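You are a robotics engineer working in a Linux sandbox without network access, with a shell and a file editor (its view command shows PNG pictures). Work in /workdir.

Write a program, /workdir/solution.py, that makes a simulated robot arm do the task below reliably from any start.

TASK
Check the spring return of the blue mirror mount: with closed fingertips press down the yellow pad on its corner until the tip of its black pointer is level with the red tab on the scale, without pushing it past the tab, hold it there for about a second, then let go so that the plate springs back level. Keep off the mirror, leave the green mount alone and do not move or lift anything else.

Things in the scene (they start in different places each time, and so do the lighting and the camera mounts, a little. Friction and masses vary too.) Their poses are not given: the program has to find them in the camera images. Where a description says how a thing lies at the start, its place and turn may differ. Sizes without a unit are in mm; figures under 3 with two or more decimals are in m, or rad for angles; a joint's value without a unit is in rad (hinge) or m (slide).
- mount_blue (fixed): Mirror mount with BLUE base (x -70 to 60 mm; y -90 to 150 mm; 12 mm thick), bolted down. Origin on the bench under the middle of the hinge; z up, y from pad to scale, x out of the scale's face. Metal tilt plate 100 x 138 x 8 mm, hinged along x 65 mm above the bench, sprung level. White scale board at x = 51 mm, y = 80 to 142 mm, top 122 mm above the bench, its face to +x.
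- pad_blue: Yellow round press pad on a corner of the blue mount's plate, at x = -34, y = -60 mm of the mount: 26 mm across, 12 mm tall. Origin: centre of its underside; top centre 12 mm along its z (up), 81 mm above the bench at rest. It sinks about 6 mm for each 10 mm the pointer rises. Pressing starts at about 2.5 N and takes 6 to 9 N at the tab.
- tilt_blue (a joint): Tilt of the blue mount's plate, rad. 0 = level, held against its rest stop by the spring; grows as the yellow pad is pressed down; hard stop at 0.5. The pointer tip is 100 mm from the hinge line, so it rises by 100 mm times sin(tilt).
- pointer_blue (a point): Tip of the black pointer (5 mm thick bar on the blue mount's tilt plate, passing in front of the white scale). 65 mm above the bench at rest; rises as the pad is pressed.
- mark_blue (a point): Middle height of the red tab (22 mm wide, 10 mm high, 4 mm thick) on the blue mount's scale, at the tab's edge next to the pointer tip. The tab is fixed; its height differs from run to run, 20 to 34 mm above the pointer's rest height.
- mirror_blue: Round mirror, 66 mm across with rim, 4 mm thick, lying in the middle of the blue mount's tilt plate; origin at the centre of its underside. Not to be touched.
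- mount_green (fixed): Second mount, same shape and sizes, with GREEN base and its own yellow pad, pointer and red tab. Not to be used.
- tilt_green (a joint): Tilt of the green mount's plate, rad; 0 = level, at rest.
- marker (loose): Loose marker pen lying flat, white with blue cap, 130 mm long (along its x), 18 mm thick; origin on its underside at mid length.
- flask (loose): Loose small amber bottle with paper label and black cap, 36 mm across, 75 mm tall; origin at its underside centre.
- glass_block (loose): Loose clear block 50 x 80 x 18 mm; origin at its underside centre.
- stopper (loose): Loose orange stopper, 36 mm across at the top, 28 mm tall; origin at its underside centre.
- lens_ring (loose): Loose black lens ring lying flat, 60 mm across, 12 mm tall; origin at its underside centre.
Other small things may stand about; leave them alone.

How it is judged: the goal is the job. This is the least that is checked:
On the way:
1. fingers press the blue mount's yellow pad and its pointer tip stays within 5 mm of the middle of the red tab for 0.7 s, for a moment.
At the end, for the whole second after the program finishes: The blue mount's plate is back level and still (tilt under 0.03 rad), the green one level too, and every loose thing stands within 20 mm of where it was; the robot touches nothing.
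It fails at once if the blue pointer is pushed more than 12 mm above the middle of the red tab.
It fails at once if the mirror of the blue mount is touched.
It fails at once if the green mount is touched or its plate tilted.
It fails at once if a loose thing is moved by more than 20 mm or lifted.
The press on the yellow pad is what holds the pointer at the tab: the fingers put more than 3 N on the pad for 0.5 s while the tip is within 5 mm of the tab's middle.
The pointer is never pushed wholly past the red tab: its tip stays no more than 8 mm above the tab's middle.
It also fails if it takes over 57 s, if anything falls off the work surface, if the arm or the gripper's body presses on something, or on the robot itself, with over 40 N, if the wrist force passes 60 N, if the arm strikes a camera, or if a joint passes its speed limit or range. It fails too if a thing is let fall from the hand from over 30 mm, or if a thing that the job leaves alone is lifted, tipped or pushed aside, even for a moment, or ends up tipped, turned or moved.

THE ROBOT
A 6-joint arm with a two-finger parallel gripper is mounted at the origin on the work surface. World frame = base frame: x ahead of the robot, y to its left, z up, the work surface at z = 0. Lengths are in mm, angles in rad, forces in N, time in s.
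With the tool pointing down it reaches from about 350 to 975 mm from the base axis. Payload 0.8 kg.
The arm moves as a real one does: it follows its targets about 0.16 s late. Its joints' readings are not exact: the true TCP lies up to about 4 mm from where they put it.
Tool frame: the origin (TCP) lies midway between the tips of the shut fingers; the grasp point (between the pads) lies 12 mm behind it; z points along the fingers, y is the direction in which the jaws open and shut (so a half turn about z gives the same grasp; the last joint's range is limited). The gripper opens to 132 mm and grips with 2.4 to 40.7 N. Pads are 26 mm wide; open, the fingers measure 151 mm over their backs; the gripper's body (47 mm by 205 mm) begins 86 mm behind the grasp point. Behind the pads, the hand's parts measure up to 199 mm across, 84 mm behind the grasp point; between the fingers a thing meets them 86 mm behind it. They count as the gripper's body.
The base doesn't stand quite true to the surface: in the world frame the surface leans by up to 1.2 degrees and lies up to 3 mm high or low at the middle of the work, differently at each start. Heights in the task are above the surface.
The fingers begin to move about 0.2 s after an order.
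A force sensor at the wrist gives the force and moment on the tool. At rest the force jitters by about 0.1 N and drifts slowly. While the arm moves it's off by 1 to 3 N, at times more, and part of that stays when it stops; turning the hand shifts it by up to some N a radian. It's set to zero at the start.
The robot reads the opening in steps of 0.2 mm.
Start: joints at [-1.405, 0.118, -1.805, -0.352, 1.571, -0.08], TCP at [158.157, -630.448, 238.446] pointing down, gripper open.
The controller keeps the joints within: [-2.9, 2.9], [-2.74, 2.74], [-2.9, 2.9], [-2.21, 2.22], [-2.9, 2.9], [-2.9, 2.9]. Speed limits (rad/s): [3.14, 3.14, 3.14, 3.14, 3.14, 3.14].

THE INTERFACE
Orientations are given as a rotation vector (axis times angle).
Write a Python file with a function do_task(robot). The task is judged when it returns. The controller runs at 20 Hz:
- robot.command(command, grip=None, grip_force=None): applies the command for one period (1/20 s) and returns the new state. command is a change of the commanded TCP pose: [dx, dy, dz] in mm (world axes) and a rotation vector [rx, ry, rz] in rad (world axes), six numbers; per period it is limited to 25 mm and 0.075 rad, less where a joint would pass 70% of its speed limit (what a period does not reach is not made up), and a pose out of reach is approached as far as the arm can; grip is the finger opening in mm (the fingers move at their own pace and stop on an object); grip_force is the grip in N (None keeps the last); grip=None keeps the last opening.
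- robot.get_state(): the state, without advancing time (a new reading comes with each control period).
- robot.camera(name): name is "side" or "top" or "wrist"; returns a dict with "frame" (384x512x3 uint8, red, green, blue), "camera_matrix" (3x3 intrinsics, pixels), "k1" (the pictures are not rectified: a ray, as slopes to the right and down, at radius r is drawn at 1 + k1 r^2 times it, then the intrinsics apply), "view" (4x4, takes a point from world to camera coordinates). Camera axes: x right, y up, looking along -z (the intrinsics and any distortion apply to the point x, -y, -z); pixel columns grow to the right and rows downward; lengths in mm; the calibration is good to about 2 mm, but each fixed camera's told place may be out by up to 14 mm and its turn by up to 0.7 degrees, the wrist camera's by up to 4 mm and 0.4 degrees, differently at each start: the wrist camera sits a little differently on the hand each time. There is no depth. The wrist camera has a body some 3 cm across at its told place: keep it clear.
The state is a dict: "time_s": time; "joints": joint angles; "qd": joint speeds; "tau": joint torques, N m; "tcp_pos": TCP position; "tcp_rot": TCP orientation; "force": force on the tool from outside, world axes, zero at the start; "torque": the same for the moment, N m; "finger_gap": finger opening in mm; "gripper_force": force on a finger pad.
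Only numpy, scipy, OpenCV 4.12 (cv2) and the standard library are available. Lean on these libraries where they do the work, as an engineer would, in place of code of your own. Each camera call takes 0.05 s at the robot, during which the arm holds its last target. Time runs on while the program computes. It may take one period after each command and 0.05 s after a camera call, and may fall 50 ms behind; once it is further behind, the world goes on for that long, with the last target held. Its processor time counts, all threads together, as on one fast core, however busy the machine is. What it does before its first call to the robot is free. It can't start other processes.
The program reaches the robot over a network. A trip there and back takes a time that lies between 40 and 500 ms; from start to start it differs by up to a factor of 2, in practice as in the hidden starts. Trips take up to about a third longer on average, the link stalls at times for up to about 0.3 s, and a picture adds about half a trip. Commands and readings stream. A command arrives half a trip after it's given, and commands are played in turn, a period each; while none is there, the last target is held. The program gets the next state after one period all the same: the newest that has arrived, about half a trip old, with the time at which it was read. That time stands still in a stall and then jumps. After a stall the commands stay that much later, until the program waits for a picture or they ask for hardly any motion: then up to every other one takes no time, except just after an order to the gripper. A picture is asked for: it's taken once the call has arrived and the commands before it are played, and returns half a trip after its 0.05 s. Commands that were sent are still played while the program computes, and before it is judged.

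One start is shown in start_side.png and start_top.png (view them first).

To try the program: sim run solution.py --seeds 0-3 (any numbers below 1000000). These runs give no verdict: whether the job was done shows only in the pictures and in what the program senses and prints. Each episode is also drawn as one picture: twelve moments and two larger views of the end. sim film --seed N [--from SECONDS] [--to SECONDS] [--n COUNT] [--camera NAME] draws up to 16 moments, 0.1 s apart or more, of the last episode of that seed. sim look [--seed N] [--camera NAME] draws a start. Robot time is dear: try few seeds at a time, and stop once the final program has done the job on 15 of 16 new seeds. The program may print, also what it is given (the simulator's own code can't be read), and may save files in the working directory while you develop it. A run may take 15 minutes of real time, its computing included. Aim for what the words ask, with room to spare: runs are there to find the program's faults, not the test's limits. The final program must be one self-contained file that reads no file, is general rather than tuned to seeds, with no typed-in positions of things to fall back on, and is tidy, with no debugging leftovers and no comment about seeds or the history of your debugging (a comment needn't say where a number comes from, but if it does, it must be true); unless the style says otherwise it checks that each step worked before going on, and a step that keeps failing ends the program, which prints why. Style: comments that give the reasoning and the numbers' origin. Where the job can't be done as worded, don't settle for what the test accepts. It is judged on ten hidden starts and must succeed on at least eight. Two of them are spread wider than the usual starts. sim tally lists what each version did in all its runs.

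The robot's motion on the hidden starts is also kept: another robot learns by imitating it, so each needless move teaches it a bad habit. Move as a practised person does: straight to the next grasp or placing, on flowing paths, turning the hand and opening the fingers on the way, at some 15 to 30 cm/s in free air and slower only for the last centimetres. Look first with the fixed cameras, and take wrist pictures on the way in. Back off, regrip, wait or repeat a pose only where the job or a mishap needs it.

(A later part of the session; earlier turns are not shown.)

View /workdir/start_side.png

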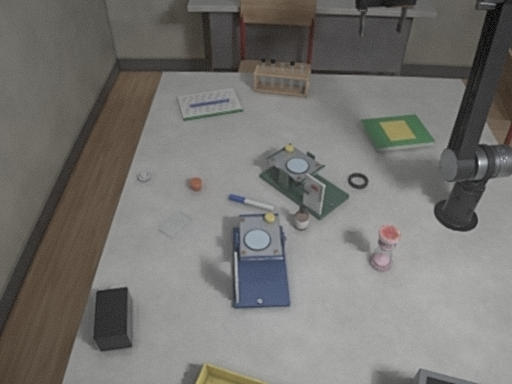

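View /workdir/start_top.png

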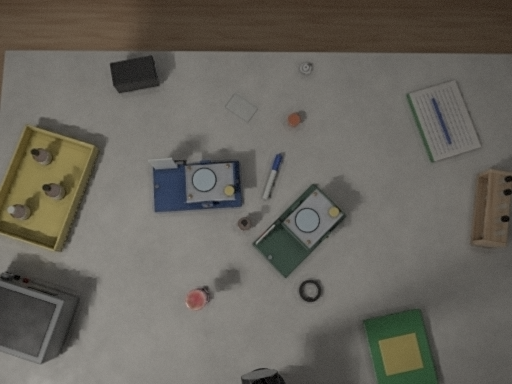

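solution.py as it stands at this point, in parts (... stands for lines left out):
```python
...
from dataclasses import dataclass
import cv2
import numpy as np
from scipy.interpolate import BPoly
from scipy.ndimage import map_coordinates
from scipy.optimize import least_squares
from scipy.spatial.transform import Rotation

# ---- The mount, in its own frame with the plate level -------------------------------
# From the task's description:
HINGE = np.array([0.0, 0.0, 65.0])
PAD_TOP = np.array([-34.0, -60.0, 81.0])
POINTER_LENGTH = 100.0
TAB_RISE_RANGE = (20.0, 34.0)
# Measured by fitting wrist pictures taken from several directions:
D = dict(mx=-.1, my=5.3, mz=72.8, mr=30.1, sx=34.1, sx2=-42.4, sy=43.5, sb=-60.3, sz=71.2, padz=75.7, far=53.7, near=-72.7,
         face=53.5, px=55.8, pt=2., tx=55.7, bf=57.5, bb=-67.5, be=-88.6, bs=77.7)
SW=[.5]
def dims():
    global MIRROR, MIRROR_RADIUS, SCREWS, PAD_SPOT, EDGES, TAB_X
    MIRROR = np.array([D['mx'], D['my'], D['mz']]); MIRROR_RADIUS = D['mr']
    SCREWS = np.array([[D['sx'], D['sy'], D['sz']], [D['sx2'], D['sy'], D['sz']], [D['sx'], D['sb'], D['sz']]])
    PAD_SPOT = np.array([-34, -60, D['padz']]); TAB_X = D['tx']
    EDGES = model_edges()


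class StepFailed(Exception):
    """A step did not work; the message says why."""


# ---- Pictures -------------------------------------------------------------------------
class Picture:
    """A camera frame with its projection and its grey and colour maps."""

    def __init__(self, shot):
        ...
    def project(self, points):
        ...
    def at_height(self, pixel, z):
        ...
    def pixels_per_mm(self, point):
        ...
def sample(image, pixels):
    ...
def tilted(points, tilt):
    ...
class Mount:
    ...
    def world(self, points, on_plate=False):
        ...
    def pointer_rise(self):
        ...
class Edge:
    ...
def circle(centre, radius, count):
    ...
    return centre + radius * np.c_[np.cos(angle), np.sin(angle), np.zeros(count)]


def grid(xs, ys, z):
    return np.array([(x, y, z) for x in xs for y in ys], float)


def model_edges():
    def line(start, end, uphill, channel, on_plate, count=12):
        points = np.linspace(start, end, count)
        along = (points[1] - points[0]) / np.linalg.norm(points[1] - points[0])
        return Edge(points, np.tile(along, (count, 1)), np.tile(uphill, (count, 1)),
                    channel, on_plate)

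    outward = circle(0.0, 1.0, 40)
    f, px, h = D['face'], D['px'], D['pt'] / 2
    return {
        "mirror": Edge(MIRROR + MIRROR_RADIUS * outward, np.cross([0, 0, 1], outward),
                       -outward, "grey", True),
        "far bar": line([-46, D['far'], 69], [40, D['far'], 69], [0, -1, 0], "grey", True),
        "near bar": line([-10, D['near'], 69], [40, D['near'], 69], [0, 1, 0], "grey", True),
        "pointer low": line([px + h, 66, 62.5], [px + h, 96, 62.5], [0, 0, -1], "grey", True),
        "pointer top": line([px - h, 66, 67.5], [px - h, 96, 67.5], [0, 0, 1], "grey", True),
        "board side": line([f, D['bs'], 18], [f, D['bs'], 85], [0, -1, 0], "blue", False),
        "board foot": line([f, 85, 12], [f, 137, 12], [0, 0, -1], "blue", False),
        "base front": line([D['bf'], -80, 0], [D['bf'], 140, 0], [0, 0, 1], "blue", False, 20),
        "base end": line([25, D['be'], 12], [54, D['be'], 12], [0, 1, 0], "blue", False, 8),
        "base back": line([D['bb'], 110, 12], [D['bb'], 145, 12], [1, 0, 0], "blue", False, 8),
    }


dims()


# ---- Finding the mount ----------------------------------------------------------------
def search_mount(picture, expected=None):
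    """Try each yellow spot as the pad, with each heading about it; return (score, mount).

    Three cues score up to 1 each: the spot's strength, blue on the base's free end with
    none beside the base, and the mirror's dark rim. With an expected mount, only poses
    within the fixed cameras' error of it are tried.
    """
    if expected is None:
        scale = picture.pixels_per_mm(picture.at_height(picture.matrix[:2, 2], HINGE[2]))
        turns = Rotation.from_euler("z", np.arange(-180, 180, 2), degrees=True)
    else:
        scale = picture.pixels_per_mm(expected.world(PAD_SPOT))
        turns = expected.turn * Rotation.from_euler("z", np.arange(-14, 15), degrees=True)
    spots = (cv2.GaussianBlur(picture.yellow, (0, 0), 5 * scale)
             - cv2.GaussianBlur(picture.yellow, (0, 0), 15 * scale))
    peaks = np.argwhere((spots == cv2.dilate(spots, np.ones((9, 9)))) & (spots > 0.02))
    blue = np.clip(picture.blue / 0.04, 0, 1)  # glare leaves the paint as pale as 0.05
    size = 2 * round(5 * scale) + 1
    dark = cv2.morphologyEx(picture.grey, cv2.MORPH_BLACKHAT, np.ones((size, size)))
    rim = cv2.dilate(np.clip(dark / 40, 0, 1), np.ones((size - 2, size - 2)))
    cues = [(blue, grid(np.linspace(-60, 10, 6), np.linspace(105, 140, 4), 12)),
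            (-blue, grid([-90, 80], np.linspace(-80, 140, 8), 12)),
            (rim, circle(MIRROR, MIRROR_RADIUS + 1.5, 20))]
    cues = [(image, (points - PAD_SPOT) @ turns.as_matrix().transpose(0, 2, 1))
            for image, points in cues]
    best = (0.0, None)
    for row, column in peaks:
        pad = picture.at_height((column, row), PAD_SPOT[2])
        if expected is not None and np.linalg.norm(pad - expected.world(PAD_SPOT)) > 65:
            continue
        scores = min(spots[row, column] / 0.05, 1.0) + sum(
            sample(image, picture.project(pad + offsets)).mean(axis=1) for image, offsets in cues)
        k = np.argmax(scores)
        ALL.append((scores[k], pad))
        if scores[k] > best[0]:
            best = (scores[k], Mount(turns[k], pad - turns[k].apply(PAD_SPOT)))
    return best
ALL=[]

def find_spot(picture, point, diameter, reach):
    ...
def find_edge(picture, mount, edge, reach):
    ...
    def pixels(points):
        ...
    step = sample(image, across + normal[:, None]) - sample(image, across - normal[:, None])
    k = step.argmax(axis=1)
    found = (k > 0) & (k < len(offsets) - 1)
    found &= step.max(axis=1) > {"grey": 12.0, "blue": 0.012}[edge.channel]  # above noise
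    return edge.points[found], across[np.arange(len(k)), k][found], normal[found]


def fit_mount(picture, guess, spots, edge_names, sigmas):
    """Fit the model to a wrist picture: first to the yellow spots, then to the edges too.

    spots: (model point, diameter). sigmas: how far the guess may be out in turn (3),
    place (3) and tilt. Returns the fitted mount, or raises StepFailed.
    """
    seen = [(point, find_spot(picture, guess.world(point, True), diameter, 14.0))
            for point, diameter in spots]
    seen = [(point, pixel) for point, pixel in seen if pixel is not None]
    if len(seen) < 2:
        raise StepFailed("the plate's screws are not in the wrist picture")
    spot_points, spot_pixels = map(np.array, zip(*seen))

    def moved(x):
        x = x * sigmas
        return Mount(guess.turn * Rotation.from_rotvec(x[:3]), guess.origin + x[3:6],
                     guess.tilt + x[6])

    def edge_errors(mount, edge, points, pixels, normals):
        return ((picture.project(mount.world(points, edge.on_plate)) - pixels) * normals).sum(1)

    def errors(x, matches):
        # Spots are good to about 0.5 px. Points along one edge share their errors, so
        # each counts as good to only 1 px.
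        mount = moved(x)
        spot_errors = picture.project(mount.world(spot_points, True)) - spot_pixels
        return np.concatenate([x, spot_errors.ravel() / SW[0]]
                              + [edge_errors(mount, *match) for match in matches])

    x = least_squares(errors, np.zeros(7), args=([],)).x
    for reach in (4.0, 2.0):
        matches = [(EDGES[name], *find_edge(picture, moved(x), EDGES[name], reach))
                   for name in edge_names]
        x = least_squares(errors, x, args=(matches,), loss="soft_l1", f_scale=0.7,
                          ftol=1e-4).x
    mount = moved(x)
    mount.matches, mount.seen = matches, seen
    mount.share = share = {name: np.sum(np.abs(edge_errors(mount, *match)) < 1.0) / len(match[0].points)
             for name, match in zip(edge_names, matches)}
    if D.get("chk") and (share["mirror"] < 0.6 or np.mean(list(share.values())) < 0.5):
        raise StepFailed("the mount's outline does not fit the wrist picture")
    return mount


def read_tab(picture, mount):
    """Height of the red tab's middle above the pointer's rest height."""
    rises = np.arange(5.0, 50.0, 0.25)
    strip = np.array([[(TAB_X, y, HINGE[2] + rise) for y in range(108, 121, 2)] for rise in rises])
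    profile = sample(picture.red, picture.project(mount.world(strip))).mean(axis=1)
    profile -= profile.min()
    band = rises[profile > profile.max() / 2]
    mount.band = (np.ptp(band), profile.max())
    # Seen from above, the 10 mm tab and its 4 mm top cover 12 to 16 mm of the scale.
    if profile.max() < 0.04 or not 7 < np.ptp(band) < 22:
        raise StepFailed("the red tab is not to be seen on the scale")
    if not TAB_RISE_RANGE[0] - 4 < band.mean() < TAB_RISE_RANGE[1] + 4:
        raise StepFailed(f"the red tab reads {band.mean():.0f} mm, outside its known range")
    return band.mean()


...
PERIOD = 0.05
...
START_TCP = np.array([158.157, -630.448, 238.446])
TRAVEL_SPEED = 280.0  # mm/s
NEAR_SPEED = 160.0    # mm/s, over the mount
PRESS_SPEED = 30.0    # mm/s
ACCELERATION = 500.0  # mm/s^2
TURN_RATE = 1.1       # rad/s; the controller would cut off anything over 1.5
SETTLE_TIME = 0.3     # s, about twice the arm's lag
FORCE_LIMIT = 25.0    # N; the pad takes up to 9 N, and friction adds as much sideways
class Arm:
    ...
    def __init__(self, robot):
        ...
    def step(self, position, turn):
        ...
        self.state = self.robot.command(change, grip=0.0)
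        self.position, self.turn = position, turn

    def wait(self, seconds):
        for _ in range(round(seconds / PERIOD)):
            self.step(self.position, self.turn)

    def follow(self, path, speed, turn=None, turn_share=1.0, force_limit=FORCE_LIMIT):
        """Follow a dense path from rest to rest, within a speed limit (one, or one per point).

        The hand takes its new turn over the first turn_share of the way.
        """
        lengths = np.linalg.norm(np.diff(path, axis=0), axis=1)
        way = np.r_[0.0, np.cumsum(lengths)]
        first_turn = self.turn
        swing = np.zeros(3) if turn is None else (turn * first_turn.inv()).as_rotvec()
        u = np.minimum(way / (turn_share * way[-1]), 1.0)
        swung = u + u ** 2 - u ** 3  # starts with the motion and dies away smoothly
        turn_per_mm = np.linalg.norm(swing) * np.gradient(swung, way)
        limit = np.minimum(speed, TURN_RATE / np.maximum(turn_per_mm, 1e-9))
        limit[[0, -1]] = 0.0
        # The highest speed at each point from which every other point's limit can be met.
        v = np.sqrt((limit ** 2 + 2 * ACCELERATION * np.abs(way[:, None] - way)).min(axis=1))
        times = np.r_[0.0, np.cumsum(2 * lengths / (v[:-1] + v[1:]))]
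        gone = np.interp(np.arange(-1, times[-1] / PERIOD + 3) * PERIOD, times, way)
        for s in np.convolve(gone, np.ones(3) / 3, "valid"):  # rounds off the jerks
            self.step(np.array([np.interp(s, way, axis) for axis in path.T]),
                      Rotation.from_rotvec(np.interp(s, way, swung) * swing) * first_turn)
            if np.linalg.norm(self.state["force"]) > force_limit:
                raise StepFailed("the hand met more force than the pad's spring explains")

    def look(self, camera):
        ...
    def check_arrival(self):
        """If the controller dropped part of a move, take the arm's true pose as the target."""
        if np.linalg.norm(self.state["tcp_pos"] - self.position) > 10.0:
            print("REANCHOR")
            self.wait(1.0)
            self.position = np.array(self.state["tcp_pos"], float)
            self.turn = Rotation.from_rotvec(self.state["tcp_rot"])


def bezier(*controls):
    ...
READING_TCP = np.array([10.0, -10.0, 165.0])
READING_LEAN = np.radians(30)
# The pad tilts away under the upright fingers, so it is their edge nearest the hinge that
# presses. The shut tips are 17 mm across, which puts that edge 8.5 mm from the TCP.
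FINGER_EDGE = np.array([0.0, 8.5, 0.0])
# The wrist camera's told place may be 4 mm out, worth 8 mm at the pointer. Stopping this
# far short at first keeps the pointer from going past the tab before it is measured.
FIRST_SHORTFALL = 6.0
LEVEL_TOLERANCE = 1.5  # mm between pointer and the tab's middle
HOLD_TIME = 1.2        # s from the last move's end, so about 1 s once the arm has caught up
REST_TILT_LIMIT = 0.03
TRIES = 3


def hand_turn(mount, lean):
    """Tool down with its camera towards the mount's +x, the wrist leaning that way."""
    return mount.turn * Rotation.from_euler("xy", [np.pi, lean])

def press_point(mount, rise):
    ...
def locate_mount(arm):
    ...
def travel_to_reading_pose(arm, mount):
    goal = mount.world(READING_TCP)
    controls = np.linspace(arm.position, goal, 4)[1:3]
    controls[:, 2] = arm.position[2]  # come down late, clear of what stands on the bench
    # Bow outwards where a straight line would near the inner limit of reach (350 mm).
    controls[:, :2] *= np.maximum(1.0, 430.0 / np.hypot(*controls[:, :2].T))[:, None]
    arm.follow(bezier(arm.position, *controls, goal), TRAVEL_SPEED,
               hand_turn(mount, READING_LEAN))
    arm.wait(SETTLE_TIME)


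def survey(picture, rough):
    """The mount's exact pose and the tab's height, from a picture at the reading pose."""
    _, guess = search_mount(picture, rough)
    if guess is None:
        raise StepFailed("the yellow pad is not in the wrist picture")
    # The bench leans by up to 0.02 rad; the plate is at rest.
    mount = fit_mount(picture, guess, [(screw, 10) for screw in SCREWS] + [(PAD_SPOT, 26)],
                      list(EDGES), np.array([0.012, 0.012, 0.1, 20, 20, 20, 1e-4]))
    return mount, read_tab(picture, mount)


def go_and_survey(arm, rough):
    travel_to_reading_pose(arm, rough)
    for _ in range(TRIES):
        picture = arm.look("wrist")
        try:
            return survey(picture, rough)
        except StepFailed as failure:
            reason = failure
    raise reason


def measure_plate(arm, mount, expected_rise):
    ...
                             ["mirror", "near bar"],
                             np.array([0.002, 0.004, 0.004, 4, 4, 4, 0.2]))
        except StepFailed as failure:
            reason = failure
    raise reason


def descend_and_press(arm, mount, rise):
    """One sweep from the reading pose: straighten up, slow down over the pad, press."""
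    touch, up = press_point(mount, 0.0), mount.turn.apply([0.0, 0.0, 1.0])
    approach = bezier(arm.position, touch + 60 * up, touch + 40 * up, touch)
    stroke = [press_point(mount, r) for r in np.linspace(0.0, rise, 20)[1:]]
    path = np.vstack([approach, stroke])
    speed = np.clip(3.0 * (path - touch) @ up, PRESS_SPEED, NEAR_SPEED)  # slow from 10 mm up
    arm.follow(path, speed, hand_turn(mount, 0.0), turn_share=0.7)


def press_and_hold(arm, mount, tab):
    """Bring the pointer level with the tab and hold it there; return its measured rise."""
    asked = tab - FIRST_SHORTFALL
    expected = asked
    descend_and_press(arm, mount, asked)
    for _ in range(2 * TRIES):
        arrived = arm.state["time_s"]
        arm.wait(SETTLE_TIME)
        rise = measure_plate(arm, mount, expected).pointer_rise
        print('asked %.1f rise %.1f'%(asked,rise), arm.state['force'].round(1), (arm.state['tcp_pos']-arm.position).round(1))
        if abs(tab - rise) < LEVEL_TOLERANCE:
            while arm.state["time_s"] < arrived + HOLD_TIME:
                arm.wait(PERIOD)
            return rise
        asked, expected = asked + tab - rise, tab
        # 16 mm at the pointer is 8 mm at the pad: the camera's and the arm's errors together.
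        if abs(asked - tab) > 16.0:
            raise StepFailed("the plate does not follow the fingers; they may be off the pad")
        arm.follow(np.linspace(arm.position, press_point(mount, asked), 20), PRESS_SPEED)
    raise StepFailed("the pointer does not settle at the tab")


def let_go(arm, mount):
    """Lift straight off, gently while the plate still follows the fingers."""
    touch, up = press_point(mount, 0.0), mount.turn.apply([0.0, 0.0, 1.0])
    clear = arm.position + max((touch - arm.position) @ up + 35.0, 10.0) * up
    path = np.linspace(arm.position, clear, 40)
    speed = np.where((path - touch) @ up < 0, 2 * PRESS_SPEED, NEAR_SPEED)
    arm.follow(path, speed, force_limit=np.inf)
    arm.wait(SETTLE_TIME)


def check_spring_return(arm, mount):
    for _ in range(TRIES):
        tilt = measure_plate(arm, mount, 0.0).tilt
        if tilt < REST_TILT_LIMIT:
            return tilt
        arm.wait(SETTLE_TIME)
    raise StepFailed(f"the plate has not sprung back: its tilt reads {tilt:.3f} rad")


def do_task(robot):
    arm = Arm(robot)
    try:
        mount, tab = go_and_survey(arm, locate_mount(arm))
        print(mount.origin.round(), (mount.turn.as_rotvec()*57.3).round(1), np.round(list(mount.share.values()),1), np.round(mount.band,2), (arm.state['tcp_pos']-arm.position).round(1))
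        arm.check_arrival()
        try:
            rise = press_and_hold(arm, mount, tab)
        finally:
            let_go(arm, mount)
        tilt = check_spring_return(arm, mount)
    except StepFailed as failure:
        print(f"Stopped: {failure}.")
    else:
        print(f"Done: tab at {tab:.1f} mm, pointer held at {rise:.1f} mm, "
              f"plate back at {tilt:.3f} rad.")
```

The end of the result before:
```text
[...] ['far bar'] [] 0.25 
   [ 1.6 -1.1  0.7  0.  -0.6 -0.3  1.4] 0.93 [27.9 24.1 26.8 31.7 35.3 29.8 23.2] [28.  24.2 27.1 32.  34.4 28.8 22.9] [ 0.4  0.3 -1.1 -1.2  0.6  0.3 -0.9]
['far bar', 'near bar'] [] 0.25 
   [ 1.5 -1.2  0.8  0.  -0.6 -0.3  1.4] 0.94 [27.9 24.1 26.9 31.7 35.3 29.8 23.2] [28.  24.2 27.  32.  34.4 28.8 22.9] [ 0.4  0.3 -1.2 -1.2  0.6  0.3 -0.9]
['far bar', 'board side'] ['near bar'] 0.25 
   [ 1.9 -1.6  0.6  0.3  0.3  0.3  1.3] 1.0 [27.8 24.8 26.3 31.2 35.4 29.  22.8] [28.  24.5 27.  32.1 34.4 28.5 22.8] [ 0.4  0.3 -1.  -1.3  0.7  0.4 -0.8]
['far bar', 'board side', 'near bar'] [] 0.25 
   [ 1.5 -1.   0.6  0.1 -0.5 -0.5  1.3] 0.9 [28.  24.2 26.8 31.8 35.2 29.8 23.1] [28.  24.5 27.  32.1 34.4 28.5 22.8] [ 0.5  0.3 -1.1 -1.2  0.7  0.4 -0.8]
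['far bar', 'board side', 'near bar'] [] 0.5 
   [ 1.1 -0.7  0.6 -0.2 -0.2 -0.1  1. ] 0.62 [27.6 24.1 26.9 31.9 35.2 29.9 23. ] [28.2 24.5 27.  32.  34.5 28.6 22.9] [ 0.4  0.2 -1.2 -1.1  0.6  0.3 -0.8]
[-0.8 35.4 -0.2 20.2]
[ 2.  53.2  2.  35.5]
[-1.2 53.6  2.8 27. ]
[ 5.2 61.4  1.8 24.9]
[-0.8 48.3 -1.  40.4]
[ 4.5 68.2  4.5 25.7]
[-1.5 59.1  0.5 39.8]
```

```bash
cd /workdir; python3 - <<'E'
s=open('solution.py').read()
def rep(a,b):
    global s
    assert s.count(a)==1,a
    s=s.replace(a,b)
def between(a,b,new):
    global s
    i=s.index(a);j=s.index(b,i);s=s[:i]+new+s[j:]
between("# Measured by fitting","\n\nclass StepFailed",'''# Fitted to wrist pictures taken from several directions. These are the places at which
# the detectors below see each feature, so some differ from the drawing by a mm or two.
MIRROR = np.array([-0.1, 5.3, 72.8])  # centre of the glass
MIRROR_RADIUS = 30.1                  # to the inside of its black rim
SCREWS = np.array([[34.1, 43.5, 71.2], [-42.4, 43.5, 71.2], [34.1, -60.3, 71.2]])
PAD_SPOT = np.array([-34.0, -60.0, 75.7])  # middle of the pad's outline, side included
SCREW_SPOTS = [(screw, 10.0) for screw in SCREWS]  # yellow spots, as (centre, diameter)
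ALL_SPOTS = SCREW_SPOTS + [(PAD_SPOT, 26.0)]
BOARD_FACE_X = 53.5
POINTER_X = 55.8
TAB_X = BOARD_FACE_X + 2.0  # half the tab's thickness in front of the face
''')
between("def model_edges","# ---- Finding the mount",'''def straight_edge(start, end, uphill, channel, on_plate, count):
    along = np.subtract(end, start) / np.linalg.norm(np.subtract(end, start))
    return Edge(np.linspace(start, end, count), np.tile(along, (count, 1)),
                np.tile(uphill, (count, 1)), channel, on_plate)


OUTWARD = circle(0.0, 1.0, 40)
MIRROR_EDGE = Edge(MIRROR + MIRROR_RADIUS * OUTWARD, np.cross([0, 0, 1], OUTWARD), -OUTWARD,
                   "grey", True)
# Outlines seen from the reading pose, fitted like the features above. Those on the base
# go by colour, as shadows lie along them. The pointer's two edges tie the fit to the very
# thing that the tab's height is read against.
READING_EDGES = [MIRROR_EDGE] + [straight_edge(*line) for line in (
    ([POINTER_X + 1, 66, 62.5], [POINTER_X + 1, 96, 62.5], [0, 0, -1], "grey", True, 12),
    ([POINTER_X - 1, 66, 67.5], [POINTER_X - 1, 96, 67.5], [0, 0, 1], "grey", True, 12),
    ([BOARD_FACE_X, 85, 12], [BOARD_FACE_X, 137, 12], [0, 0, -1], "blue", False, 12),
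    ([57.5, -80, 0], [57.5, 140, 0], [0, 0, 1], "blue", False, 20),       # base, front
    ([25, -88.6, 12], [54, -88.6, 12], [0, 1, 0], "blue", False, 8),      # base, pad's end
    ([-67.5, 110, 12], [-67.5, 145, 12], [1, 0, 0], "blue", False, 8))]   # base, back


''')
rep("        ALL.append((scores[k], pad))\n","");rep("    return best\nALL=[]\n","    return best\n\n")
rep("spots, edge_names, sigmas","spots, edges, sigmas");rep("SW[0]","0.5")
rep('''[(EDGES[name], *find_edge(picture, moved(x), EDGES[name], reach))
                   for name in edge_names]''',"[(edge, *find_edge(picture, moved(x), edge, reach)) for edge in edges]")
between("    mount.matches, mount.seen","        raise StepFailed(\"the mount's outline",'''    # Share of each edge found within a pixel of the model; the first, the mirror's, is the
    # sharpest and must be nearly whole, while shadow or glare may hide some of the others.
    shares = [np.sum(np.abs(edge_errors(mount, *match)) < 1.0) / len(match[0].points)
              for match in matches]
    if shares[0] < 0.7 or np.mean(shares) < 0.45:
''')
rep("    mount.band = (np.ptp(band), profile.max())\n","")
rep("cover 12 to 16 mm","cover about 14 mm")
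rep('''    rises = np.arange(5.0, 50.0, 0.25)
    strip = np.array([[(TAB_X, y, HINGE[2] + rise) for y in range(108, 121, 2)] for rise in rises])
''','''    rises = np.arange(5.0, 50.0, 0.25)
    across = range(108, 121, 2)  # the tab's middle part; in the pictures it spans 104 to 126
    strip = np.array([[(TAB_X, y, HINGE[2] + rise) for y in across] for rise in rises])
''')
rep('''    def follow(self, path, speed, turn=None, turn_share=1.0, force_limit=FORCE_LIMIT):''','''    def follow(self, path, speed, turn=None, turn_share=1.0, smoothing=3,
               force_limit=FORCE_LIMIT):''')
rep('''first turn_share of the way.
''','''first turn_share of the way. The progress is
        averaged over smoothing periods, which rounds off the start and the stop.
''')
rep('''        gone = np.interp(np.arange(-1, times[-1] / PERIOD + 3) * PERIOD, times, way)
        for s in np.convolve(gone, np.ones(3) / 3, "valid"):  # rounds off the jerks
''','''        gone = np.interp(np.arange(2 - smoothing, times[-1] / PERIOD + smoothing) * PERIOD,
                         times, way)
        for s in np.convolve(gone, np.ones(smoothing) / smoothing, "valid"):
''')
rep('            print("REANCHOR")\n','')
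rep('''    arm.follow(bezier(arm.position, *controls, goal), TRAVEL_SPEED,
               hand_turn(mount, READING_LEAN))
    arm.wait(SETTLE_TIME)
''','''    # The arm sways with a period of about half a second; a stop spread over that long
    # leaves it steady for the picture.
    arm.follow(bezier(arm.position, *controls, goal), TRAVEL_SPEED,
               hand_turn(mount, READING_LEAN), smoothing=10)
    arm.wait(SETTLE_TIME / 2)
''')
between("    # The bench leans by up to 0.02","    return mount, read_tab",'''    # The bench leans by at most 0.02 rad, heading and place are rough, the plate is at rest.
    mount = fit_mount(picture, guess, ALL_SPOTS, READING_EDGES,
                      np.array([0.012, 0.012, 0.1, 20, 20, 20, 1e-4]))
''')
between("def go_and_survey","def descend_and_press",'''def from_wrist_picture(arm, measure):
    """Apply measure to a wrist picture, and to a fresh one if it fails."""
    for _ in range(TRIES - 1):
        try:
            return measure(arm.look("wrist"))
        except StepFailed as failure:
            print(f"Looking again: {failure}.")
    return measure(arm.look("wrist"))


def measure_plate(arm, mount, expected_rise):
    """The mount with its plate's tilt, as the wrist camera sees it from over the pad."""
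    guess = Mount(mount.turn, mount.origin, np.arcsin(expected_rise / POINTER_LENGTH))
    # The mount is bolted down: only the arm's and the camera's errors seem to move it.
    sigmas = np.array([0.002, 0.004, 0.004, 4, 4, 4, 0.2])
    return from_wrist_picture(
        arm, lambda picture: fit_mount(picture, guess, SCREW_SPOTS, [MIRROR_EDGE], sigmas))


''')
rep("turn_share=0.7)","turn_share=0.7, smoothing=5)")
between("        print('asked","        if abs(tab - rise)","")
rep("asked + tab - rise, tab","asked + TRIM_GAIN * (tab - rise), tab")
rep("LEVEL_TOLERANCE = 1.5  # mm between pointer and the tab's middle\n","""TRIM_GAIN = 1.1        # the arm gives under the load: some 0.9 of a correction arrives
LEVEL_TOLERANCE = 1.8  # mm from the tab's middle, well within its half height of 5
""")
rep("REST_TILT_LIMIT = 0.03\n","REST_TILT_LIMIT = 0.03  # the task's meaning of level\n")
rep("        mount, tab = go_and_survey(arm, locate_mount(arm))\n","""        rough = locate_mount(arm)
        travel_to_reading_pose(arm, rough)
        mount, tab = from_wrist_picture(arm, lambda picture: survey(picture, rough))
""")
between("        print(mount.origin","        arm.check_arrival","")
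rep("np.where((path - touch) @ up < 0, 2 * PRESS_SPEED, NEAR_SPEED)","np.where((path - touch) @ up < 3.0, 1.5 * PRESS_SPEED, NEAR_SPEED)")
rep("    asked = tab - FIRST_SHORTFALL\n    expected = asked\n","    asked = expected = tab - FIRST_SHORTFALL\n")
rep("def check_spring_return(arm, mount):\n","def check_spring_return(arm, mount):\n    \"\"\"The plate's tilt once it is back level.\"\"\"\n")
rep("            let_go(arm, mount)\n","            let_go(arm, mount)  # also after a failure: never end leaning on the mount\n")
open('solution.py','w').write(s)
E
cat solution.py; awk 'length>100' solution.py; cat solution.py rec.txt > dev.py; mkdir -p old; mv d/r*.pkl old; sim run dev.py --seeds 35,66,48 | grep -v drawn
```

```text
"""Check the spring return of the blue mirror mount.

1. A fixed camera finds the blue mount to a couple of centimetres.
2. The hand travels there, shutting its fingers, and arrives leaning so that the wrist
   camera sees the scale's face. One picture gives the mount's pose and the tab's height.
3. The hand straightens on its way down to the pad and presses most of the stroke.
4. From there the camera cannot see the scale's face, but it sees the plate, whose tilt
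   gives the pointer's height. The press is finished on that measurement and held.
5. The hand lifts off, and a last picture checks that the plate has sprung back.

Lengths are in mm, angles in rad.
"""
from dataclasses import dataclass

import cv2
import numpy as np
from scipy.interpolate import BPoly
from scipy.ndimage import map_coordinates
from scipy.optimize import least_squares
from scipy.spatial.transform import Rotation

# ---- The mount, in its own frame with the plate level -------------------------------
# From the task's description:
HINGE = np.array([0.0, 0.0, 65.0])
PAD_TOP = np.array([-34.0, -60.0, 81.0])
POINTER_LENGTH = 100.0
TAB_RISE_RANGE = (20.0, 34.0)
# Fitted to wrist pictures taken from several directions. These are the places at which
# the detectors below see each feature, so some differ from the drawing by a mm or two.
MIRROR = np.array([-0.1, 5.3, 72.8])  # centre of the glass
MIRROR_RADIUS = 30.1                  # to the inside of its black rim
SCREWS = np.array([[34.1, 43.5, 71.2], [-42.4, 43.5, 71.2], [34.1, -60.3, 71.2]])
PAD_SPOT = np.array([-34.0, -60.0, 75.7])  # middle of the pad's outline, side included
SCREW_SPOTS = [(screw, 10.0) for screw in SCREWS]  # yellow spots, as (centre, diameter)
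ALL_SPOTS = SCREW_SPOTS + [(PAD_SPOT, 26.0)]
BOARD_FACE_X = 53.5
POINTER_X = 55.8
TAB_X = BOARD_FACE_X + 2.0  # half the tab's thickness in front of the face


class StepFailed(Exception):
    """A step did not work; the message says why."""


# ---- Pictures -------------------------------------------------------------------------
class Picture:
    """A camera frame with its projection and its grey and colour maps."""

    def __init__(self, shot):
        self.matrix = np.asarray(shot["camera_matrix"], float)
        self.distortion = np.array([shot["k1"], 0.0, 0.0, 0.0])
        self.view = np.diag([1.0, -1.0, -1.0, 1.0]) @ shot["view"]  # to OpenCV's axes
        self.eye = np.linalg.inv(self.view)[:3, 3]
        # The grey bench fills most of each frame, so the median gives the light's tint.
        rgb = shot["frame"].astype(np.float32)
        rgb *= (128.0 / np.median(rgb[:300:4, ::4], axis=(0, 1))).astype(np.float32)
        self.grey = rgb.mean(axis=2)
        r, g, b = cv2.split(cv2.GaussianBlur(rgb, (0, 0), 0.7))
        # Colours as shares of the brightness, so that shadows change them little;
        # the 30 keeps noise in black areas from looking like colour.
        total = r + g + b + 30.0
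        self.yellow = ((r + g) / 2 - b) / total
        self.blue = (b - np.maximum(r, g)) / total
        self.red = (r - np.maximum(g, b)) / total

    def project(self, points):
        """Pixels of world points (array of any shape ending in 3)."""
        q = points @ self.view[:3, :3].T + self.view[:3, 3]
        slope = q[..., :2] / q[..., 2:]
        slope = slope * (1 + self.distortion[0] * (slope ** 2).sum(-1, keepdims=True))
        return slope @ self.matrix[:2, :2].T + self.matrix[:2, 2]

    def at_height(self, pixel, z):
        """The world point at height z that is seen at a pixel."""
        slope = cv2.undistortPoints(np.array([[pixel]], float), self.matrix, self.distortion)
        ray = np.append(slope.ravel(), 1.0) @ self.view[:3, :3]
        return self.eye + ray * (z - self.eye[2]) / ray[2]

    def pixels_per_mm(self, point):
        return self.matrix[0, 0] / -((self.eye - point) @ self.view[2, :3])


def sample(image, pixels):
    return map_coordinates(image, [pixels[..., 1], pixels[..., 0]], order=1, mode="nearest")


# ---- Model of the mount ---------------------------------------------------------------
def tilted(points, tilt):
    """Points of the plate, turned about the hinge."""
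    return Rotation.from_rotvec([tilt, 0.0, 0.0]).apply(points - HINGE) + HINGE


@dataclass
class Mount:
    """The mount's pose in the world and the tilt of its plate."""
    turn: Rotation
    origin: np.ndarray
    tilt: float = 0.0

    def world(self, points, on_plate=False):
        if on_plate:
            points = tilted(points, self.tilt)
        return points @ self.turn.as_matrix().T + self.origin

    @property
    def pointer_rise(self):
        return POINTER_LENGTH * np.sin(self.tilt)


@dataclass
class Edge:
    """An outline along which a map of the picture steps up."""
    points: np.ndarray
    tangents: np.ndarray
    uphill: np.ndarray  # towards the side where the map is higher
    channel: str
    on_plate: bool


def circle(centre, radius, count):
    angle = np.linspace(0, 2 * np.pi, count, endpoint=False)
    return centre + radius * np.c_[np.cos(angle), np.sin(angle), np.zeros(count)]


def grid(xs, ys, z):
    return np.array([(x, y, z) for x in xs for y in ys], float)


def straight_edge(start, end, uphill, channel, on_plate, count):
    along = np.subtract(end, start) / np.linalg.norm(np.subtract(end, start))
    return Edge(np.linspace(start, end, count), np.tile(along, (count, 1)),
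                np.tile(uphill, (count, 1)), channel, on_plate)


OUTWARD = circle(0.0, 1.0, 40)
MIRROR_EDGE = Edge(MIRROR + MIRROR_RADIUS * OUTWARD, np.cross([0, 0, 1], OUTWARD), -OUTWARD,
                   "grey", True)
# Outlines seen from the reading pose, fitted like the features above. Those on the base
# go by colour, as shadows lie along them. The pointer's two edges tie the fit to the very
# thing that the tab's height is read against.
READING_EDGES = [MIRROR_EDGE] + [straight_edge(*line) for line in (
    ([POINTER_X + 1, 66, 62.5], [POINTER_X + 1, 96, 62.5], [0, 0, -1], "grey", True, 12),
    ([POINTER_X - 1, 66, 67.5], [POINTER_X - 1, 96, 67.5], [0, 0, 1], "grey", True, 12),
    ([BOARD_FACE_X, 85, 12], [BOARD_FACE_X, 137, 12], [0, 0, -1], "blue", False, 12),
    ([57.5, -80, 0], [57.5, 140, 0], [0, 0, 1], "blue", False, 20),       # base, front
    ([25, -88.6, 12], [54, -88.6, 12], [0, 1, 0], "blue", False, 8),      # base, pad's end
    ([-67.5, 110, 12], [-67.5, 145, 12], [1, 0, 0], "blue", False, 8))]   # base, back


# ---- Finding the mount ----------------------------------------------------------------
def search_mount(picture, expected=None):
    """Try each yellow spot as the pad, with each heading about it; return (score, mount).

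    Three cues score up to 1 each: the spot's strength, blue on the base's free end with
    none beside the base, and the mirror's dark rim. With an expected mount, only poses
    within the fixed cameras' error of it are tried.
    """
    if expected is None:
        scale = picture.pixels_per_mm(picture.at_height(picture.matrix[:2, 2], HINGE[2]))
        turns = Rotation.from_euler("z", np.arange(-180, 180, 2), degrees=True)
    else:
        scale = picture.pixels_per_mm(expected.world(PAD_SPOT))
        turns = expected.turn * Rotation.from_euler("z", np.arange(-14, 15), degrees=True)
    spots = (cv2.GaussianBlur(picture.yellow, (0, 0), 5 * scale)
             - cv2.GaussianBlur(picture.yellow, (0, 0), 15 * scale))
    peaks = np.argwhere((spots == cv2.dilate(spots, np.ones((9, 9)))) & (spots > 0.02))
    blue = np.clip(picture.blue / 0.04, 0, 1)  # glare leaves the paint as pale as 0.05
    size = 2 * round(5 * scale) + 1
    dark = cv2.morphologyEx(picture.grey, cv2.MORPH_BLACKHAT, np.ones((size, size)))
    rim = cv2.dilate(np.clip(dark / 40, 0, 1), np.ones((size - 2, size - 2)))
    cues = [(blue, grid(np.linspace(-60, 10, 6), np.linspace(105, 140, 4), 12)),
            (-blue, grid([-90, 80], np.linspace(-80, 140, 8), 12)),
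            (rim, circle(MIRROR, MIRROR_RADIUS + 1.5, 20))]
    cues = [(image, (points - PAD_SPOT) @ turns.as_matrix().transpose(0, 2, 1))
            for image, points in cues]
    best = (0.0, None)
    for row, column in peaks:
        pad = picture.at_height((column, row), PAD_SPOT[2])
        if expected is not None and np.linalg.norm(pad - expected.world(PAD_SPOT)) > 65:
            continue
        scores = min(spots[row, column] / 0.05, 1.0) + sum(
            sample(image, picture.project(pad + offsets)).mean(axis=1) for image, offsets in cues)
        k = np.argmax(scores)
        if scores[k] > best[0]:
            best = (scores[k], Mount(turns[k], pad - turns[k].apply(PAD_SPOT)))
    return best


def find_spot(picture, point, diameter, reach):
    """Centre of the yellow spot within reach of a world point, or None if there is none."""
    scale = picture.pixels_per_mm(point)
    half = int((reach + diameter) * scale)
    centre = picture.project(point).round()
    patch = cv2.getRectSubPix(picture.yellow, (2 * half + 1,) * 2, tuple(centre))
    patch -= np.median(patch)
    smooth = cv2.GaussianBlur(patch, (0, 0), diameter * scale / 5)
    within = cv2.circle(np.zeros(patch.shape, np.uint8), (half, half), int(reach * scale), 1, -1)
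    _, peak, _, (column, row) = cv2.minMaxLoc(smooth, within)
    if peak < 0.025:
        return None
    labels = cv2.connectedComponents((patch > peak / 2).astype(np.uint8))[1]
    if labels[row, column] == 0:
        return None
    m = cv2.moments(np.minimum(patch - peak / 2, peak / 4) * (labels == labels[row, column]))
    return centre - half + np.array([m["m10"], m["m01"]]) / m["m00"]


def find_edge(picture, mount, edge, reach):
    """Look up to reach pixels across an edge for its steepest step.

    Returns the model points where a step was found, the steps' pixels and their normals.
    """
    def pixels(points):
        return picture.project(mount.world(points, edge.on_plate))

    start = pixels(edge.points)
    normal = (pixels(edge.points + edge.tangents) - start) @ [[0, 1], [-1, 0]]
    normal *= np.sign(((pixels(edge.points + edge.uphill) - start) * normal).sum(1))[:, None]
    normal /= np.linalg.norm(normal, axis=1, keepdims=True)
    offsets = np.arange(-reach, reach + 0.01, 0.25)
    across = start[:, None] + offsets[:, None] * normal[:, None]
    image = getattr(picture, edge.channel)
    step = sample(image, across + normal[:, None]) - sample(image, across - normal[:, None])
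    k = step.argmax(axis=1)
    found = (k > 0) & (k < len(offsets) - 1)
    found &= step.max(axis=1) > {"grey": 12.0, "blue": 0.012}[edge.channel]  # above noise
    return edge.points[found], across[np.arange(len(k)), k][found], normal[found]


def fit_mount(picture, guess, spots, edges, sigmas):
    """Fit the model to a wrist picture: first to the yellow spots, then to the edges too.

    spots: (model point, diameter). sigmas: how far the guess may be out in turn (3),
    place (3) and tilt. Returns the fitted mount, or raises StepFailed.
    """
    seen = [(point, find_spot(picture, guess.world(point, True), diameter, 14.0))
            for point, diameter in spots]
    seen = [(point, pixel) for point, pixel in seen if pixel is not None]
    if len(seen) < 2:
        raise StepFailed("the plate's screws are not in the wrist picture")
    spot_points, spot_pixels = map(np.array, zip(*seen))

    def moved(x):
        x = x * sigmas
        return Mount(guess.turn * Rotation.from_rotvec(x[:3]), guess.origin + x[3:6],
                     guess.tilt + x[6])

    def edge_errors(mount, edge, points, pixels, normals):
        return ((picture.project(mount.world(points, edge.on_plate)) - pixels) * normals).sum(1)

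    def errors(x, matches):
        # Spots are good to about 0.5 px. Points along one edge share their errors, so
        # each counts as good to only 1 px.
        mount = moved(x)
        spot_errors = picture.project(mount.world(spot_points, True)) - spot_pixels
        return np.concatenate([x, spot_errors.ravel() / 0.5]
                              + [edge_errors(mount, *match) for match in matches])

    x = least_squares(errors, np.zeros(7), args=([],)).x
    for reach in (4.0, 2.0):
        matches = [(edge, *find_edge(picture, moved(x), edge, reach)) for edge in edges]
        x = least_squares(errors, x, args=(matches,), loss="soft_l1", f_scale=0.7,
                          ftol=1e-4).x
    mount = moved(x)
    # Share of each edge found within a pixel of the model; the first, the mirror's, is the
    # sharpest and must be nearly whole, while shadow or glare may hide some of the others.
    shares = [np.sum(np.abs(edge_errors(mount, *match)) < 1.0) / len(match[0].points)
              for match in matches]
    if shares[0] < 0.7 or np.mean(shares) < 0.45:
        raise StepFailed("the mount's outline does not fit the wrist picture")
    return mount


def read_tab(picture, mount):
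    """Height of the red tab's middle above the pointer's rest height."""
    rises = np.arange(5.0, 50.0, 0.25)
    across = range(108, 121, 2)  # the tab's middle part; in the pictures it spans 104 to 126
    strip = np.array([[(TAB_X, y, HINGE[2] + rise) for y in across] for rise in rises])
    profile = sample(picture.red, picture.project(mount.world(strip))).mean(axis=1)
    profile -= profile.min()
    band = rises[profile > profile.max() / 2]
    # Seen from above, the 10 mm tab and its 4 mm top cover about 14 mm of the scale.
    if profile.max() < 0.04 or not 7 < np.ptp(band) < 22:
        raise StepFailed("the red tab is not to be seen on the scale")
    if not TAB_RISE_RANGE[0] - 4 < band.mean() < TAB_RISE_RANGE[1] + 4:
        raise StepFailed(f"the red tab reads {band.mean():.0f} mm, outside its known range")
    return band.mean()


# ---- Moving ---------------------------------------------------------------------------
PERIOD = 0.05
# The start pose from the robot's description. Commands are changes of this target; the
# first readings will not do in its place, as the idle arm sags by a centimetre.
START_TCP = np.array([158.157, -630.448, 238.446])
TRAVEL_SPEED = 280.0  # mm/s
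NEAR_SPEED = 160.0    # mm/s, over the mount
PRESS_SPEED = 30.0    # mm/s
ACCELERATION = 500.0  # mm/s^2
TURN_RATE = 1.1       # rad/s; the controller would cut off anything over 1.5
SETTLE_TIME = 0.3     # s, about twice the arm's lag
FORCE_LIMIT = 25.0    # N; the pad takes up to 9 N, and friction adds as much sideways


class Arm:
    """Streams poses to the robot, fingers shut, and keeps track of the commanded pose."""

    def __init__(self, robot):
        self.robot = robot
        self.state = robot.get_state()
        self.position = START_TCP
        tool_x = Rotation.from_rotvec(self.state["tcp_rot"]).apply([1, 0, 0])
        self.turn = Rotation.from_euler("xz", [np.pi, np.arctan2(tool_x[1], tool_x[0])])

    def step(self, position, turn):
        change = np.r_[position - self.position, (turn * self.turn.inv()).as_rotvec()]
        self.state = self.robot.command(change, grip=0.0)
        self.position, self.turn = position, turn

    def wait(self, seconds):
        for _ in range(round(seconds / PERIOD)):
            self.step(self.position, self.turn)

    def follow(self, path, speed, turn=None, turn_share=1.0, smoothing=3,
               force_limit=FORCE_LIMIT):
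        """Follow a dense path from rest to rest, within a speed limit (one, or one per point).

        The hand takes its new turn over the first turn_share of the way. The progress is
        averaged over smoothing periods, which rounds off the start and the stop.
        """
        lengths = np.linalg.norm(np.diff(path, axis=0), axis=1)
        way = np.r_[0.0, np.cumsum(lengths)]
        first_turn = self.turn
        swing = np.zeros(3) if turn is None else (turn * first_turn.inv()).as_rotvec()
        u = np.minimum(way / (turn_share * way[-1]), 1.0)
        swung = u + u ** 2 - u ** 3  # starts with the motion and dies away smoothly
        turn_per_mm = np.linalg.norm(swing) * np.gradient(swung, way)
        limit = np.minimum(speed, TURN_RATE / np.maximum(turn_per_mm, 1e-9))
        limit[[0, -1]] = 0.0
        # The highest speed at each point from which every other point's limit can be met.
        v = np.sqrt((limit ** 2 + 2 * ACCELERATION * np.abs(way[:, None] - way)).min(axis=1))
        times = np.r_[0.0, np.cumsum(2 * lengths / (v[:-1] + v[1:]))]
        gone = np.interp(np.arange(2 - smoothing, times[-1] / PERIOD + smoothing) * PERIOD,
                         times, way)
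        for s in np.convolve(gone, np.ones(smoothing) / smoothing, "valid"):
            self.step(np.array([np.interp(s, way, axis) for axis in path.T]),
                      Rotation.from_rotvec(np.interp(s, way, swung) * swing) * first_turn)
            if np.linalg.norm(self.state["force"]) > force_limit:
                raise StepFailed("the hand met more force than the pad's spring explains")

    def look(self, camera):
        picture = Picture(self.robot.camera(camera))
        self.state = self.robot.get_state()
        return picture

    def check_arrival(self):
        """If the controller dropped part of a move, take the arm's true pose as the target."""
        if np.linalg.norm(self.state["tcp_pos"] - self.position) > 10.0:
            self.wait(1.0)
            self.position = np.array(self.state["tcp_pos"], float)
            self.turn = Rotation.from_rotvec(self.state["tcp_rot"])


def bezier(*controls):
    return BPoly(np.array(controls)[:, None], [0, 1])(np.linspace(0, 1, 80))


# ---- The job --------------------------------------------------------------------------
# Leaning 30 degrees with its tips here (mount frame), the hand holds its camera 110 mm in
# front of the scale, with the whole mount in view above the fingers, which stay 43 mm
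# higher than either mount's board.
READING_TCP = np.array([10.0, -10.0, 165.0])
READING_LEAN = np.radians(30)
# The pad tilts away under the upright fingers, so it is their edge nearest the hinge that
# presses. The shut tips are 17 mm across, which puts that edge 8.5 mm from the TCP.
FINGER_EDGE = np.array([0.0, 8.5, 0.0])
# The wrist camera's told place may be 4 mm out, worth 8 mm at the pointer. Stopping this
# far short at first keeps the pointer from going past the tab before it is measured.
FIRST_SHORTFALL = 6.0
TRIM_GAIN = 1.1        # the arm gives under the load: some 0.9 of a correction arrives
LEVEL_TOLERANCE = 1.8  # mm from the tab's middle, well within its half height of 5
HOLD_TIME = 1.2        # s from the last move's end, so about 1 s once the arm has caught up
REST_TILT_LIMIT = 0.03  # the task's meaning of level
TRIES = 3


def hand_turn(mount, lean):
    """Tool down with its camera towards the mount's +x, the wrist leaning that way."""
    return mount.turn * Rotation.from_euler("xy", [np.pi, lean])


def press_point(mount, rise):
    """Where the TCP holds the pointer at a rise; it follows the pad's arc, not to slide."""
    return mount.world(tilted(PAD_TOP + FINGER_EDGE, np.arcsin(rise / POINTER_LENGTH))
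                       - FINGER_EDGE)


def locate_mount(arm):
    """Rough pose of the blue mount from a fixed camera."""
    for camera in ("top", "side") * TRIES:
        score, mount = search_mount(arm.look(camera))
        if score > 2.4:  # the green mount, with pad and rim but no blue, scores up to 2
            return mount
    raise StepFailed("neither fixed camera shows the blue mount")


def travel_to_reading_pose(arm, mount):
    goal = mount.world(READING_TCP)
    controls = np.linspace(arm.position, goal, 4)[1:3]
    controls[:, 2] = arm.position[2]  # come down late, clear of what stands on the bench
    # Bow outwards where a straight line would near the inner limit of reach (350 mm).
    controls[:, :2] *= np.maximum(1.0, 430.0 / np.hypot(*controls[:, :2].T))[:, None]
    # The arm sways with a period of about half a second; a stop spread over that long
    # leaves it steady for the picture.
    arm.follow(bezier(arm.position, *controls, goal), TRAVEL_SPEED,
               hand_turn(mount, READING_LEAN), smoothing=10)
    arm.wait(SETTLE_TIME / 2)


def survey(picture, rough):
    """The mount's exact pose and the tab's height, from a picture at the reading pose."""
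    _, guess = search_mount(picture, rough)
    if guess is None:
        raise StepFailed("the yellow pad is not in the wrist picture")
    # The bench leans by at most 0.02 rad, heading and place are rough, the plate is at rest.
    mount = fit_mount(picture, guess, ALL_SPOTS, READING_EDGES,
                      np.array([0.012, 0.012, 0.1, 20, 20, 20, 1e-4]))
    return mount, read_tab(picture, mount)


def from_wrist_picture(arm, measure):
    """Apply measure to a wrist picture, and to a fresh one if it fails."""
    for _ in range(TRIES - 1):
        try:
            return measure(arm.look("wrist"))
        except StepFailed as failure:
            print(f"Looking again: {failure}.")
    return measure(arm.look("wrist"))


def measure_plate(arm, mount, expected_rise):
    """The mount with its plate's tilt, as the wrist camera sees it from over the pad."""
    guess = Mount(mount.turn, mount.origin, np.arcsin(expected_rise / POINTER_LENGTH))
    # The mount is bolted down: only the arm's and the camera's errors seem to move it.
    sigmas = np.array([0.002, 0.004, 0.004, 4, 4, 4, 0.2])
    return from_wrist_picture(
        arm, lambda picture: fit_mount(picture, guess, SCREW_SPOTS, [MIRROR_EDGE], sigmas))


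def descend_and_press(arm, mount, rise):
    """One sweep from the reading pose: straighten up, slow down over the pad, press."""
    touch, up = press_point(mount, 0.0), mount.turn.apply([0.0, 0.0, 1.0])
    approach = bezier(arm.position, touch + 60 * up, touch + 40 * up, touch)
    stroke = [press_point(mount, r) for r in np.linspace(0.0, rise, 20)[1:]]
    path = np.vstack([approach, stroke])
    speed = np.clip(3.0 * (path - touch) @ up, PRESS_SPEED, NEAR_SPEED)  # slow from 10 mm up
    arm.follow(path, speed, hand_turn(mount, 0.0), turn_share=0.7, smoothing=5)


def press_and_hold(arm, mount, tab):
    """Bring the pointer level with the tab and hold it there; return its measured rise."""
    asked = expected = tab - FIRST_SHORTFALL
    descend_and_press(arm, mount, asked)
    for _ in range(2 * TRIES):
        arrived = arm.state["time_s"]
        arm.wait(SETTLE_TIME)
        rise = measure_plate(arm, mount, expected).pointer_rise
        if abs(tab - rise) < LEVEL_TOLERANCE:
            while arm.state["time_s"] < arrived + HOLD_TIME:
                arm.wait(PERIOD)
            return rise
        asked, expected = asked + TRIM_GAIN * (tab - rise), tab
        # 16 mm at the pointer is 8 mm at the pad: the camera's and the arm's errors together.
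        if abs(asked - tab) > 16.0:
            raise StepFailed("the plate does not follow the fingers; they may be off the pad")
        arm.follow(np.linspace(arm.position, press_point(mount, asked), 20), PRESS_SPEED)
    raise StepFailed("the pointer does not settle at the tab")


def let_go(arm, mount):
    """Lift straight off, gently while the plate still follows the fingers."""
    touch, up = press_point(mount, 0.0), mount.turn.apply([0.0, 0.0, 1.0])
    clear = arm.position + max((touch - arm.position) @ up + 35.0, 10.0) * up
    path = np.linspace(arm.position, clear, 40)
    speed = np.where((path - touch) @ up < 3.0, 1.5 * PRESS_SPEED, NEAR_SPEED)
    arm.follow(path, speed, force_limit=np.inf)
    arm.wait(SETTLE_TIME)


def check_spring_return(arm, mount):
    """The plate's tilt once it is back level."""
    for _ in range(TRIES):
        tilt = measure_plate(arm, mount, 0.0).tilt
        if tilt < REST_TILT_LIMIT:
            return tilt
        arm.wait(SETTLE_TIME)
    raise StepFailed(f"the plate has not sprung back: its tilt reads {tilt:.3f} rad")


def do_task(robot):
    arm = Arm(robot)
    try:
        rough = locate_mount(arm)
        travel_to_reading_pose(arm, rough)
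        mount, tab = from_wrist_picture(arm, lambda picture: survey(picture, rough))
        arm.check_arrival()
        try:
            rise = press_and_hold(arm, mount, tab)
        finally:
            let_go(arm, mount)  # also after a failure: never end leaning on the mount
        tilt = check_spring_return(arm, mount)
    except StepFailed as failure:
        print(f"Stopped: {failure}.")
    else:
        print(f"Done: tab at {tab:.1f} mm, pointer held at {rise:.1f} mm, "
              f"plate back at {tilt:.3f} rad.")
seed 35: ran (10.67 s, 0.05 s of it while the program computed)
  peaks (forces smoothed over 0.04 s; joint_speed as a share of its limit): {'wrist_N': 6.76, 'joint_speed': 0.35}
  printed:
    Done: tab at 24.1 mm, pointer held at 24.0 mm, plate back at 0.009 rad.
    d/r218069486.pkl
seed 66: ran (10.93 s, 0.05 s of it while the program computed)
  peaks (forces smoothed over 0.04 s; joint_speed as a share of its limit): {'wrist_N': 9.71, 'joint_speed': 0.44}
  printed:
    Done: tab at 30.1 mm, pointer held at 28.9 mm, plate back at 0.007 rad.
    d/r218069438.pkl
seed 48: ran (12.5 s, 0.07 s of it while the program computed)
  peaks (forces smoothed over 0.04 s; joint_speed as a share of its limit): {'wrist_N': 8.32, 'joint_speed': 0.45}
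  printed:
    Done: tab at 23.8 mm, pointer held at 25.0 mm, plate back at 0.001 rad.
    d/r218070646.pkl
3 run
```

```bash
cd /workdir; sed -i 's/but no blue, scores up to 2$/but no blue, scores about 2/' solution.py; python3 - <<'E'
import pickle,glob,numpy as np,cv2
from solution import *
ims=[]
for f in sorted(glob.glob('old/r*.pkl')+glob.glob('d/r*.pkl')):
    L=pickle.load(open(f,'rb'));P=L['pics'];p=Picture(P[1][1]);g=search_mount(Picture(P[0][1]))[1];M,tab=survey(p,g)
    Y,Z=np.meshgrid(np.arange(145,70,-.25),np.arange(125,55,-.2))
    X=np.where(Y>128,53.5,55.5)
    uv=p.project(M.world(np.stack([X,Y,Z],-1))).astype(np.float32)
    im=cv2.remap(P[1][1]['frame'],uv[...,0],uv[...,1],cv2.INTER_CUBIC)
    for z,c in((65,(0,255,0)),(90,(0,255,0)),(115,(0,255,0)),(65+tab,(0,255,255))): im[int((125-z)*5),::4]=c
    ims.append(im)
    print(tab,(P[1][2]['tcp_pos']-(START_TCP+np.sum([c[:3] for c,s in L['log'][:P[1][3]]],0))).round(1), max(np.linalg.norm(c[:3]) for c,s in L['log'])*20, max(np.linalg.norm(c[3:]) for c,s in L['log'])*20)
cv2.imwrite('v.png',np.vstack([np.hstack(ims[:5]),np.hstack(ims[5:10])])[...,::-1])
c=dict(P[1][1]);fr=c['frame'].copy()
for name,sl in(('all',np.s_[:,:]),('board',np.s_[:,:185]),('base',np.s_[:105])):
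    c['frame']=fr.copy();c['frame'][sl]=120
    try: print(name,survey(Picture(c),g)[1])
    except StepFailed as e: print(name,e)
E
```

View /workdir/v.png

```text
30.125 [-0.6 -0.9  0.3] 279.9994531378311 1.1107360687079466
24.125 [-0.2 -0.4  0. ] 278.660799015939 1.1170250756853515
23.75 [ 0.1 -1.7 -0. ] 279.9998697489108 1.1135656875502744
27.75 [-0.1  0.2 -0.1] 279.99986378686947 1.048404682681359
24.0 [ 0.2 -0.5 -0.1] 279.9999543430078 0.8069045269395486
26.75 [-3.2 -4.1  0.3] 279.9953173585778 1.1129889021241253
31.75 [-0.8 -2.1  0.2] 279.9999344975706 1.1037778989426104
34.25 [-0.1 -0.8  0.1] 279.99998721299556 1.108767360066124
28.25 [-0.1 -0.2 -0. ] 279.99996307914626 1.1141721266035043
22.5 [ 2.7 -5.8 -0.1] 279.99999679223015 1.1085395412950378
all the yellow pad is not in the wrist picture
board the mount's outline does not fit the wrist picture
base the mount's outline does not fit the wrist picture
```

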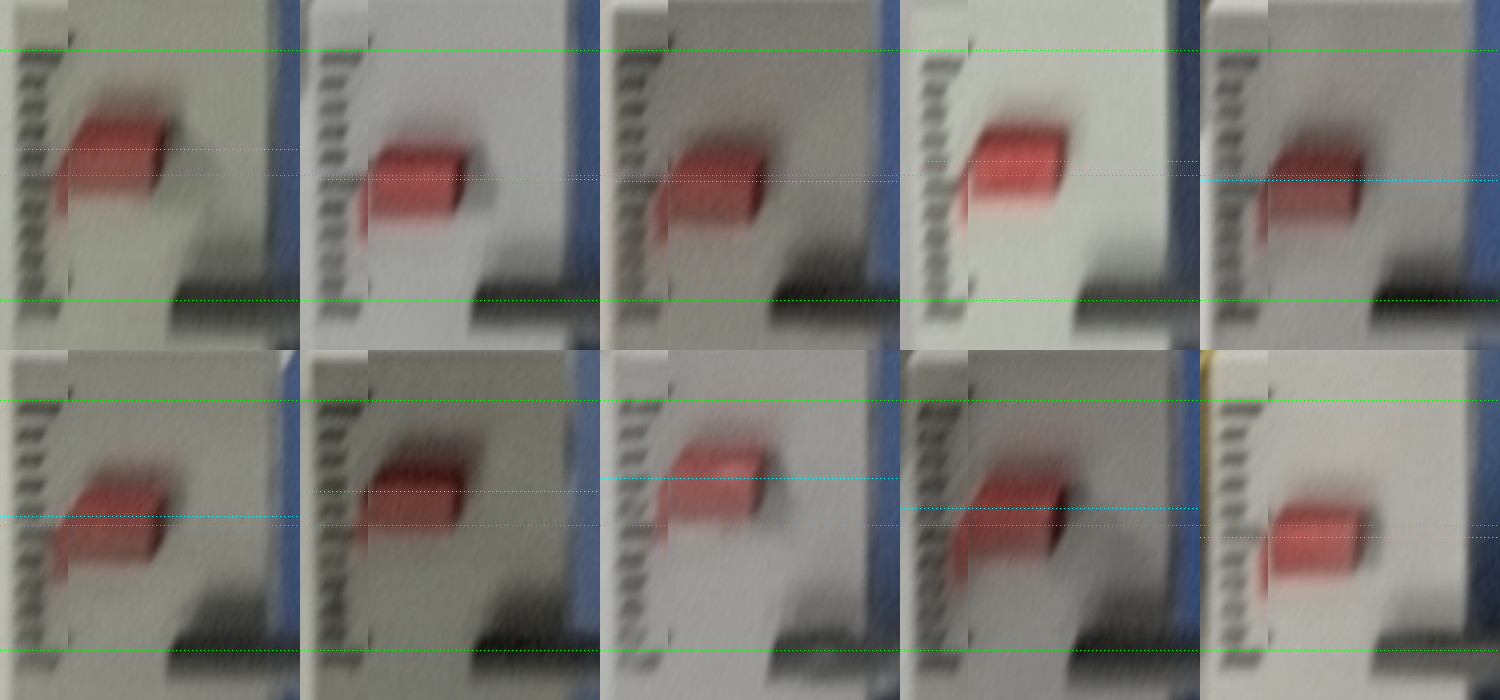

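```bash
cd /workdir; python3 - <<'E'
import pickle,glob,numpy as np,cv2
from solution import *
from scipy.ndimage import gaussian_filter1d as gf
for f in sorted(glob.glob('old/r*.pkl')+glob.glob('d/r*.pkl')):
    L=pickle.load(open(f,'rb'));P=L['pics'];p=Picture(P[1][1]);g=search_mount(Picture(P[0][1]))[1];M,tab=survey(p,g)
    rises=np.arange(5,50,.25);strip=np.array([[(TAB_X,y,65+r) for y in range(108,121,2)] for r in rises]);uv=p.project(M.world(strip))
    o=[tab]
    for im,sg in((p.red,1),(p.red*p.grey,1),(p.grey,-1)):
        d=gf(sg*sample(im,uv).mean(1),3,order=1);d[np.abs(rises-tab)>12]=0;a,b=rises[d.argmax()],rises[d.argmin()];o+=[(a+b)/2,b-a]
    pr=sample(p.red*p.grey,uv).mean(1);pr-=pr.min();o.append(rises[pr>pr.max()/2].mean())
    print(np.round(o,1))
E
```

```text
[30.1 29.2 13.5 30.4 13.8 31.5 21.  29.8]
[24.1 23.9 12.8 21.8 12.  23.8 14.  23.6]
[23.8 23.2 14.  22.  15.  24.6 19.2 23.2]
[27.8 28.  12.  25.8 12.  28.  14.5 27. ]
[24.  23.2 13.  22.8 16.  25.  19.  23.2]
[26.8 25.8 14.5 25.9 12.2 26.9 19.2 26.6]
[31.8 30.9 12.2 28.4 10.8 38.  10.  30.5]
[34.2 33.6 13.8 33.5 15.  33.4 15.2 34.1]
[28.2 27.4 14.2 27.9 12.2 28.5 20.5 28. ]
[22.5 22.4 12.2 22.1 14.8 22.2 14.  22.4]
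```

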